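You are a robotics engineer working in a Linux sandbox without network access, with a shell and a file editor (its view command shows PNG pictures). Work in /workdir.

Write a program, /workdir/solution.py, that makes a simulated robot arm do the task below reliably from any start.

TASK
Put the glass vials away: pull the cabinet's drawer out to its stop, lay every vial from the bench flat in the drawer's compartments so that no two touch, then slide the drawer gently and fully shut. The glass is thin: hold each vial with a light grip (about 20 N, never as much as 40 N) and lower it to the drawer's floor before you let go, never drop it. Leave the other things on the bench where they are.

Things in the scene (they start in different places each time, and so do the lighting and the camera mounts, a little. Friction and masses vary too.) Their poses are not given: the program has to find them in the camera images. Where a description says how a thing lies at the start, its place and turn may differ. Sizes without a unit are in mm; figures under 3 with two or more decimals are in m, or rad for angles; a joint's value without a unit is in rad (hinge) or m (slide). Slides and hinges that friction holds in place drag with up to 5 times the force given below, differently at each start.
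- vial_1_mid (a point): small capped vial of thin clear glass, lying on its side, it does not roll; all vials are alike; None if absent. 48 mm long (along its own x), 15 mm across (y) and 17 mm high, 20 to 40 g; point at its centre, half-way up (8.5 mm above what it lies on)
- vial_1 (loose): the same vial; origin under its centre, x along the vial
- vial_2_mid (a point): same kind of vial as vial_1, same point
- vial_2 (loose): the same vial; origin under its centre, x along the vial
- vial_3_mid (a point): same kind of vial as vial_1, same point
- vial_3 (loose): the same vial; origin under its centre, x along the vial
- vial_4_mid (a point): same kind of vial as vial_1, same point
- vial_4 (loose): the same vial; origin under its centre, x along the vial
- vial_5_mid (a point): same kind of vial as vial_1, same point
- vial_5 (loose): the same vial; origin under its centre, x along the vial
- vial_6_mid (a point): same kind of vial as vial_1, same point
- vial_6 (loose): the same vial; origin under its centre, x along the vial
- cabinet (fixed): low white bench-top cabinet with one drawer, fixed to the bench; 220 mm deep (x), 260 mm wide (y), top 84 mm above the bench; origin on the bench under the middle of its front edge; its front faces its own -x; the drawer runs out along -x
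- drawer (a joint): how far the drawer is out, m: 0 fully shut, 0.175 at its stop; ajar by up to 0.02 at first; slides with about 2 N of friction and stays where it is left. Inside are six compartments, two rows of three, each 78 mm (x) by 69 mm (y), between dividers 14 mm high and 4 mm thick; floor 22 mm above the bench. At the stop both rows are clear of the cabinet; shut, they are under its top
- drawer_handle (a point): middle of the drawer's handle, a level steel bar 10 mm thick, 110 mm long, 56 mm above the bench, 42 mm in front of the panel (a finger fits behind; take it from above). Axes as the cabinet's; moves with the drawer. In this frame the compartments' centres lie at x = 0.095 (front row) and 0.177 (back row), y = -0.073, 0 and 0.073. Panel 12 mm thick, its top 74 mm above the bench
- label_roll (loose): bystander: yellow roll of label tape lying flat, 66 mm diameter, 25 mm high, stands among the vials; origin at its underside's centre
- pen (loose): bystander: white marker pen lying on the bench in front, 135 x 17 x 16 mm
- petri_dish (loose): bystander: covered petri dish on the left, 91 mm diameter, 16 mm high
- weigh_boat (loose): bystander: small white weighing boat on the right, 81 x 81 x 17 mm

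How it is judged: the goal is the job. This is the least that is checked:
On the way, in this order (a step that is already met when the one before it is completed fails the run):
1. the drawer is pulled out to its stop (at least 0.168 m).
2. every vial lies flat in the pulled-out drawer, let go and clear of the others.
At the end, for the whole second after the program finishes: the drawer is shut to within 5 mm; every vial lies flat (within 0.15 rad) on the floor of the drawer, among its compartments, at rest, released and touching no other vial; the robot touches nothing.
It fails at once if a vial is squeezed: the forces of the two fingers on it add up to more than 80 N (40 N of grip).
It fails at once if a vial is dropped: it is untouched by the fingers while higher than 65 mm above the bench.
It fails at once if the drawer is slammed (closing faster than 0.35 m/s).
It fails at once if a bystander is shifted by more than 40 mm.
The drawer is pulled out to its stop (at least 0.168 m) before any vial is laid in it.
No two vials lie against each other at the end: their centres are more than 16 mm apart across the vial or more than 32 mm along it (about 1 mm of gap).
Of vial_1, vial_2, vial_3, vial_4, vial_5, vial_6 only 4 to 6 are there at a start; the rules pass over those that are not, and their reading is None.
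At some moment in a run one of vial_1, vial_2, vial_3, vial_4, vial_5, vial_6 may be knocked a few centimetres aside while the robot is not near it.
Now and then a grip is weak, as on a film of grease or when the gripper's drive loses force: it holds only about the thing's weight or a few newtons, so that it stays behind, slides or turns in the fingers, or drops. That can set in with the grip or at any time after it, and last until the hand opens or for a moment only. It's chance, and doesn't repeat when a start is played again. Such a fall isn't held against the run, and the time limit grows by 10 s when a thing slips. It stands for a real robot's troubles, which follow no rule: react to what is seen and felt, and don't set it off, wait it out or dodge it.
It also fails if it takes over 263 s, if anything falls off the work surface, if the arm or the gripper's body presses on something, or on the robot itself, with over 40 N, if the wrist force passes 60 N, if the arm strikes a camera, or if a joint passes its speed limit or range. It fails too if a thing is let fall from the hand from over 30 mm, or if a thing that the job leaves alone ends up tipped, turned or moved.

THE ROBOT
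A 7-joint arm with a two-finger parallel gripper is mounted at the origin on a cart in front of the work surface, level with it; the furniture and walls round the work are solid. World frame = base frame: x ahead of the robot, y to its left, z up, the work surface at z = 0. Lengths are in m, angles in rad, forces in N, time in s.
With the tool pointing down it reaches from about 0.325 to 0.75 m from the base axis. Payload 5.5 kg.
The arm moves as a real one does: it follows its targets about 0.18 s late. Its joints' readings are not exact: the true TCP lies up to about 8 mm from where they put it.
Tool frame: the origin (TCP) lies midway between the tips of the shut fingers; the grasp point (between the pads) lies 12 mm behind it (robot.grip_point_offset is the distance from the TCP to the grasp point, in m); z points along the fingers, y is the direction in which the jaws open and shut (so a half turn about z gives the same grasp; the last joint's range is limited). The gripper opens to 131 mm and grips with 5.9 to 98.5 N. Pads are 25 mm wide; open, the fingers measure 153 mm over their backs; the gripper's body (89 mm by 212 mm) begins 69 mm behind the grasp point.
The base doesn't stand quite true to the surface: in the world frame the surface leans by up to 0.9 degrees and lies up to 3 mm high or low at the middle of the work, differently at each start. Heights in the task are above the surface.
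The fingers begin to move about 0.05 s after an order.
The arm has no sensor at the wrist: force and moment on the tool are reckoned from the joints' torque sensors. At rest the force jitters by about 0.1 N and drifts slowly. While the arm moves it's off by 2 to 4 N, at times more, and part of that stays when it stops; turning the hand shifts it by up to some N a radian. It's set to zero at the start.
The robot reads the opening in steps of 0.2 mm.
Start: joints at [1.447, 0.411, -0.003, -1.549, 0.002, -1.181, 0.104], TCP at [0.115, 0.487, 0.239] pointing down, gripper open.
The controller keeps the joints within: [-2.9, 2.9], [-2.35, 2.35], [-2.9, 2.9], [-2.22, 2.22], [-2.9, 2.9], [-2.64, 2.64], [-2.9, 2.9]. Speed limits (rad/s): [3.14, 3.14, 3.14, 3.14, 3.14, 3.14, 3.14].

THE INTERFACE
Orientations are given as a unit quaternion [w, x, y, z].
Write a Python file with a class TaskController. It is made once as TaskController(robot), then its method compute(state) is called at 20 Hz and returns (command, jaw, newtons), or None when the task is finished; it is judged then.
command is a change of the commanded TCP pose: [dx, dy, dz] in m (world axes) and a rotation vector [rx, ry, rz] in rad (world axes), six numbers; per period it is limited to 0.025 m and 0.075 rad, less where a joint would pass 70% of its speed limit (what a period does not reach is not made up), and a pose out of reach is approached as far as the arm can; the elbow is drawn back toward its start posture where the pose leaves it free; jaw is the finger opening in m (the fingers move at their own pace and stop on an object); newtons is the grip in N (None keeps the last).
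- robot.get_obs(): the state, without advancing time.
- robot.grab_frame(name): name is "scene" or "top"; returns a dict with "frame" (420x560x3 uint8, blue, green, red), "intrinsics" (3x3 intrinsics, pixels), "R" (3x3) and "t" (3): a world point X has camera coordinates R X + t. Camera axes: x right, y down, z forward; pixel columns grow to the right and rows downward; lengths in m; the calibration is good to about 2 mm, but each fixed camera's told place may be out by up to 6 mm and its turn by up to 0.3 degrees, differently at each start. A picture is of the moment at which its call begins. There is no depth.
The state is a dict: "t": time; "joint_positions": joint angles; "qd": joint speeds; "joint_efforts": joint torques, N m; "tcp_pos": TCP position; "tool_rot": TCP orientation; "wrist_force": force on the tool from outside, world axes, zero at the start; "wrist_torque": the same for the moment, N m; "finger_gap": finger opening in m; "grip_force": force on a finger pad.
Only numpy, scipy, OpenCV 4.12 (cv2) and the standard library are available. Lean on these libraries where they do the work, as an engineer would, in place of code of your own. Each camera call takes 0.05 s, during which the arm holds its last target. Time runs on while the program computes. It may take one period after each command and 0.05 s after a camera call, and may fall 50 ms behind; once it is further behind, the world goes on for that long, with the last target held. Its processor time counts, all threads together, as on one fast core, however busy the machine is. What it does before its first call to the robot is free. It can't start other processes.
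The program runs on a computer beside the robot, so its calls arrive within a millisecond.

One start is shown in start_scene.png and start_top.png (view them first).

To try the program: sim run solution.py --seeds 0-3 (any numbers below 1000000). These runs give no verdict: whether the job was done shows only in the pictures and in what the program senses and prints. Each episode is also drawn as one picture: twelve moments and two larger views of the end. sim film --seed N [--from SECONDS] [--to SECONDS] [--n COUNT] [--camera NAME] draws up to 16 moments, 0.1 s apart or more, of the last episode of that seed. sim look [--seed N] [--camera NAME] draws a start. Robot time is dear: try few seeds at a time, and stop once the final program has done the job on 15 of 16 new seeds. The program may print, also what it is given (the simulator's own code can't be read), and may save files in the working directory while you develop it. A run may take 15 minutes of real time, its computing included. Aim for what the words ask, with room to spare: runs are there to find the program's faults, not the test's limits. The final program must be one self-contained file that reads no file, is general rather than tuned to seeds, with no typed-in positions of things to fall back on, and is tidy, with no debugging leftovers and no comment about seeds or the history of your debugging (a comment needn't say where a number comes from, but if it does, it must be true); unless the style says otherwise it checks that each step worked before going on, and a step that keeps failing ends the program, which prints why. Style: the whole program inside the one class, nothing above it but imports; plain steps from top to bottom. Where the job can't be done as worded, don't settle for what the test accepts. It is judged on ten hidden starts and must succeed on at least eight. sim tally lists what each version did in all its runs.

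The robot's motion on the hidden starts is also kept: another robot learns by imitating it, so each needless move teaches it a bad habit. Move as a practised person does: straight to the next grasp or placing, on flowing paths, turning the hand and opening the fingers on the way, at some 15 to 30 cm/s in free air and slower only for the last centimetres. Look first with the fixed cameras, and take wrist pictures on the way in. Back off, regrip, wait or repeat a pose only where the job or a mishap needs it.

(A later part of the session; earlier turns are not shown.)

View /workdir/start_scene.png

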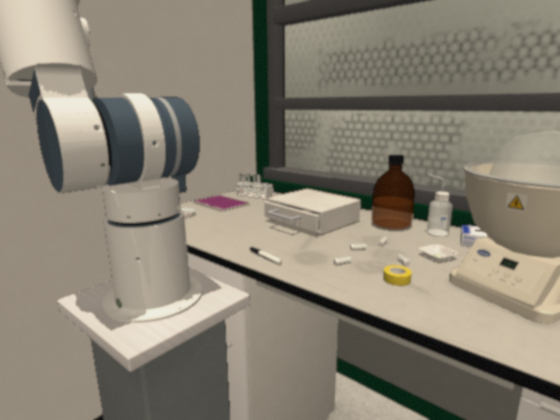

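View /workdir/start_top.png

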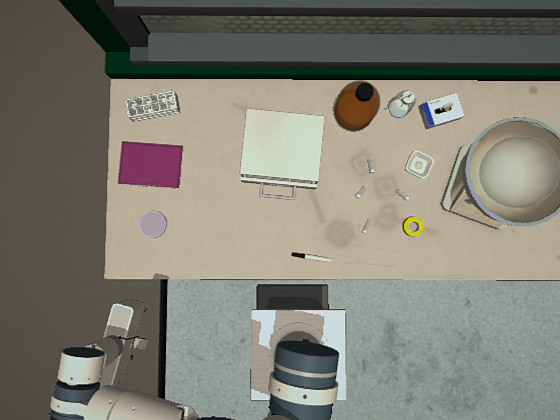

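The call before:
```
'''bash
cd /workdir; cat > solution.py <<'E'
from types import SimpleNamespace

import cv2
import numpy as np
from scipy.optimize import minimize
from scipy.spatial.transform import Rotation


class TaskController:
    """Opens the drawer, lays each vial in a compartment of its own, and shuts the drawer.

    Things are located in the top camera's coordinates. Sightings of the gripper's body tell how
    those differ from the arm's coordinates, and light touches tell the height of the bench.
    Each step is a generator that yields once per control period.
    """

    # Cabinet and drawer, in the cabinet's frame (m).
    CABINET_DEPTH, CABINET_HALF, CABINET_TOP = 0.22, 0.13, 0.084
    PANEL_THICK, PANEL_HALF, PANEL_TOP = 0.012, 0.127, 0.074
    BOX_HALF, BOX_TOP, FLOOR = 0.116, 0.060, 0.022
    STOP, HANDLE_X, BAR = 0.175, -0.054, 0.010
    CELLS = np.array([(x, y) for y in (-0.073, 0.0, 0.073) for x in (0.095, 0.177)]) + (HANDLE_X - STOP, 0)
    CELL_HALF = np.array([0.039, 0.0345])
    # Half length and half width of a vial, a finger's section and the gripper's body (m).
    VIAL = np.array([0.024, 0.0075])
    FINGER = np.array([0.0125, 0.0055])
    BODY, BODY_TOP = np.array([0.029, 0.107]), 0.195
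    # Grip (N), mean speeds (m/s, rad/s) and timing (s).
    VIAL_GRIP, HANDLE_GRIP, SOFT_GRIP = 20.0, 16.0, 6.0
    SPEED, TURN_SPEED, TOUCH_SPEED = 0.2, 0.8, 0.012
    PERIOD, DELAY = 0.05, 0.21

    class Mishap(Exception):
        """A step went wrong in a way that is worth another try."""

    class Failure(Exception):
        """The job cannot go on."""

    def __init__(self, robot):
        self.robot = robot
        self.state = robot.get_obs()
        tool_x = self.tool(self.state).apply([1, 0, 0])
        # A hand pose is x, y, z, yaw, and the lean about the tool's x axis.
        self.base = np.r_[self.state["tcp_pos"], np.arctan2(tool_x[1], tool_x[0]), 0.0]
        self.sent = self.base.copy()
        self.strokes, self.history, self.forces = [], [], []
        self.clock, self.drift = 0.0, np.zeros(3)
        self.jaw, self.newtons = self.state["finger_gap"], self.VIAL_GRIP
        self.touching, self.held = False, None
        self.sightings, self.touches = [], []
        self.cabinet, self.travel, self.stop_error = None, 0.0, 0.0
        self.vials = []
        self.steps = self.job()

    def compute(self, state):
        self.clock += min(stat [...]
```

View /workdir/z0.png

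```text
0 6 0.0165 1.23s [np.complex128(6.8-1.6j)] [0, 0, 0, 0, 0, 0] room [11, 11, 11, 11, 11, 11] lean []
1 6 0.0040 1.20s [np.complex128(-2.2+3.6j)] [0, 0, 0, 0, 0, 0] room [11, 11, 11, 11, 11, 11] lean []
2 5 0.0120 1.07s [np.complex128(6.1-0.4j)] [0, 0, 0, 0, 0] room [11, 11, 11, 11, 11] lean []
3 4 0.0030 0.85s [np.complex128(1.1-8.5j)] [0, 0, 0, 0] room [11, 11, 11, 11] lean []
4 5 0.0125 1.00s [np.complex128(-1.4-1.7j)] [0, 0, 0, 0, 0] room [11, 11, 11, 11, 11] lean []
5 5 0.0020 0.96s [np.complex128(3.2-3.8j)] [0, 0, 0, 0, 0] room [11, 11, 11, 10, 11] lean []
6 4 0.0240 1.02s [np.complex128(0.6-6.3j)] [0, 0, 0, 0] room [3, 11, 11, 11] lean [-0.16]
7 6 0.0065 0.93s [np.complex128(2-4.6j)] [0, 0, 0, 0, 0, 0] room [10, 11, 11, 11, 11, 11] lean []
8 6 0.0175 1.01s [np.complex128(1-4.4j)] [0, 0, 0, 0, 0, 0] room [11, 11, 11, 11, 11, 11] lean [0.04]
9 4 0.0135 0.79s [np.complex128(10.2-0.3j)] [0, 0, 0, 0] room [11, 11, 11, 11] lean []
10 6 0.0100 0.90s [np.complex128(1.9-0.5j)] [0, 0, 0, 0, 0, 0] room [11, 11, 11, 11, 11, 11] lean [-0.24]
11 5 0.0020 0.92s [np.complex128(-6.2-4.7j)] [0, 0, 0, 0, 0] room [11, 11, 11, 11, 11] lean []
12 5 0.0075 0.92s [np.complex128(3.4+1.3j)] [1, 0, 0, 0, 0] room [-9, 11, 11, 11, 11] lean []
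13 4 0.0015 0.99s [np.complex128(5.1-0.2j)] [0, 0, 0, 0] room [11, 11, 11, 11] lean []
14 5 0.0130 1.04s [np.complex128(-1.5+2.4j)] [0, 0, 0, 0, 0] room [11, 11, 11, 11, 11] lean [-0.24]
15 4 0.0120 1.01s [np.complex128(0j)] [0, 0, 0, 0] room [11, 11, 11, 11] lean []
16 6 0.0120 1.06s [np.complex128(-1.8-7.8j)] [0, 0, 1, 0, 0, 0] room [11, 11, 11, 11, 11, 11] lean []
17 5 0.0030 0.99s [np.complex128(-3.1-0.3j)] [0, 1, 0, 0, 0] room [11, -25, 11, 11, 11] lean []
18 6 0.0200 1.04s [np.complex128(4.1+0.1j)] [0, 0, 0, 0, 0, 0] room [11, 10, 11, 11, 11, 11] lean []
19 6 0.0060 0.82s [np.complex128(4.6+2j)] [0, 0, 0, 0, 0, 0] room [11, 11, 11, 11, 11, 11] lean []
20 5 0.0075 0.83s [np.complex128(-2.1-8.8j)] [0, 0, 0, 0, 0] room [11, 11, 11, 11, 11] lean []
21 5 0.0130 0.89s [np.complex128(5+4j)] [0, 0, 0, 0, 0] room [11, 11, 11, 11, 11] lean []
22 5 0.0100 0.91s [np.complex128(1-4.4j)] [0, 0, 0, 0, 0] room [11, 11, 11, 11, 11] lean []
23 6 0.0130 0.76s [np.complex128(4.7-6.2j)] [0, 0, 0, 0, 0, 0] room [11, 11, 11, 11, 11, 11] lean [-0.08]
24 5 0.0125 1.09s [np.complex128(-4.2+4.1j)] [0, 0, 0, 0, 0] room [10, 6, 11, 8, 11] lean [-0.12]
25 4 0.0020 0.67s [np.complex128(-3.8-7.3j)] [0, 0, 0, 0] room [11, 11, 11, 11] lean []
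26 5 0.0160 0.74s [np.complex128(-2.9+0.7j)] [0, 0, 0, 0, 0] room [11, 11, 11, 11, 11] lean []
27 4 0.0195 0.95s [np.complex128(3.7-6j)] [0, 0, 0, 0] room [11, 11, 11, 11] lean [-0.24]
28 5 0.0025 1.01s [np.complex128(-0.5+2.2j)] [0, 0, 0, 0, 0] room [11, 11, 11, 11, 11] lean []
29 4 0.0025 0.94s [np.complex128(-2.1-4.6j)] [0, 0, 0, 0] room [11, 11, 11, 11] lean []
30 4 0.0150 0.93s [np.complex128(-4.2-9.3j)] [0, 0, 0, 0] room [11, 11, 11, 11] lean [-0.08, -0.08]
31 5 0.0130 1.01s [np.complex128(8.2+0.1j)] [0, 0, 0, 0, 0] room [11, 11, 11, 11, 11] lean []
32 6 0.0150 1.07s [np.complex128(2.1+8.8j)] [0, 0, 0, 0, 0, 0] room [11, 11, 11, 11, 11, 11] lean [-0.04]
33 5 0.0115 1.01s [np.complex128(1.7-1.4j)] [0, 0, 0, 0, 0] room [11, 11, 6, 11, 11] lean []
34 5 0.0090 0.99s [np.complex128(-2.3-9.7j)] [0, 0, 0, 0, 0] room [11, 11, 11, 11, 11] lean []
35 6 0.0030 1.04s [np.complex128(-1.4-1.7j)] [0, 0, 0, 0, 0, 0] room [11, 11, 11, 11, 11, 11] lean []
36 4 0.0130 0.91s [np.complex128(-3.5-6.4j)] [0, 0, 0, 0] room [11, 11, 11, 11] lean []
37 6 0.0060 1.23s [np.complex128(4.9-1.1j)] [0, 0, 1, 0, 0, 0] room [11, 11, -28, 11, 11, 5] lean []
38 6 0.0195 1.16s [np.complex128(5.3+0.8j)] [0, 0, 0, 0, 0, 0] room [11, 11, 11, 11, 11, 11] lean []
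39 4 0.0140 1.04s [np.complex128(2.7-5.8j)] [0, 0, 0, 0] room [11, 11, 11, 11] lean []
40 6 0.0130 1.06s [np.complex128(-4.7-11.2j)] [0, 0, 0, 0, 0, 0] room [11, 11, 11, 11, 11, 11] lean []
41 6 0.0175 1.09s [np.complex128(-3.4-1.3j)] [0, 0, 0, 0, 0, 0] room [11, 11, 11, 11, 11, 11] lean [-0.16]
(0.0008362959127152979-0.0025593457656216526j) 0.0038175295408573477 0.004332933087084724
```

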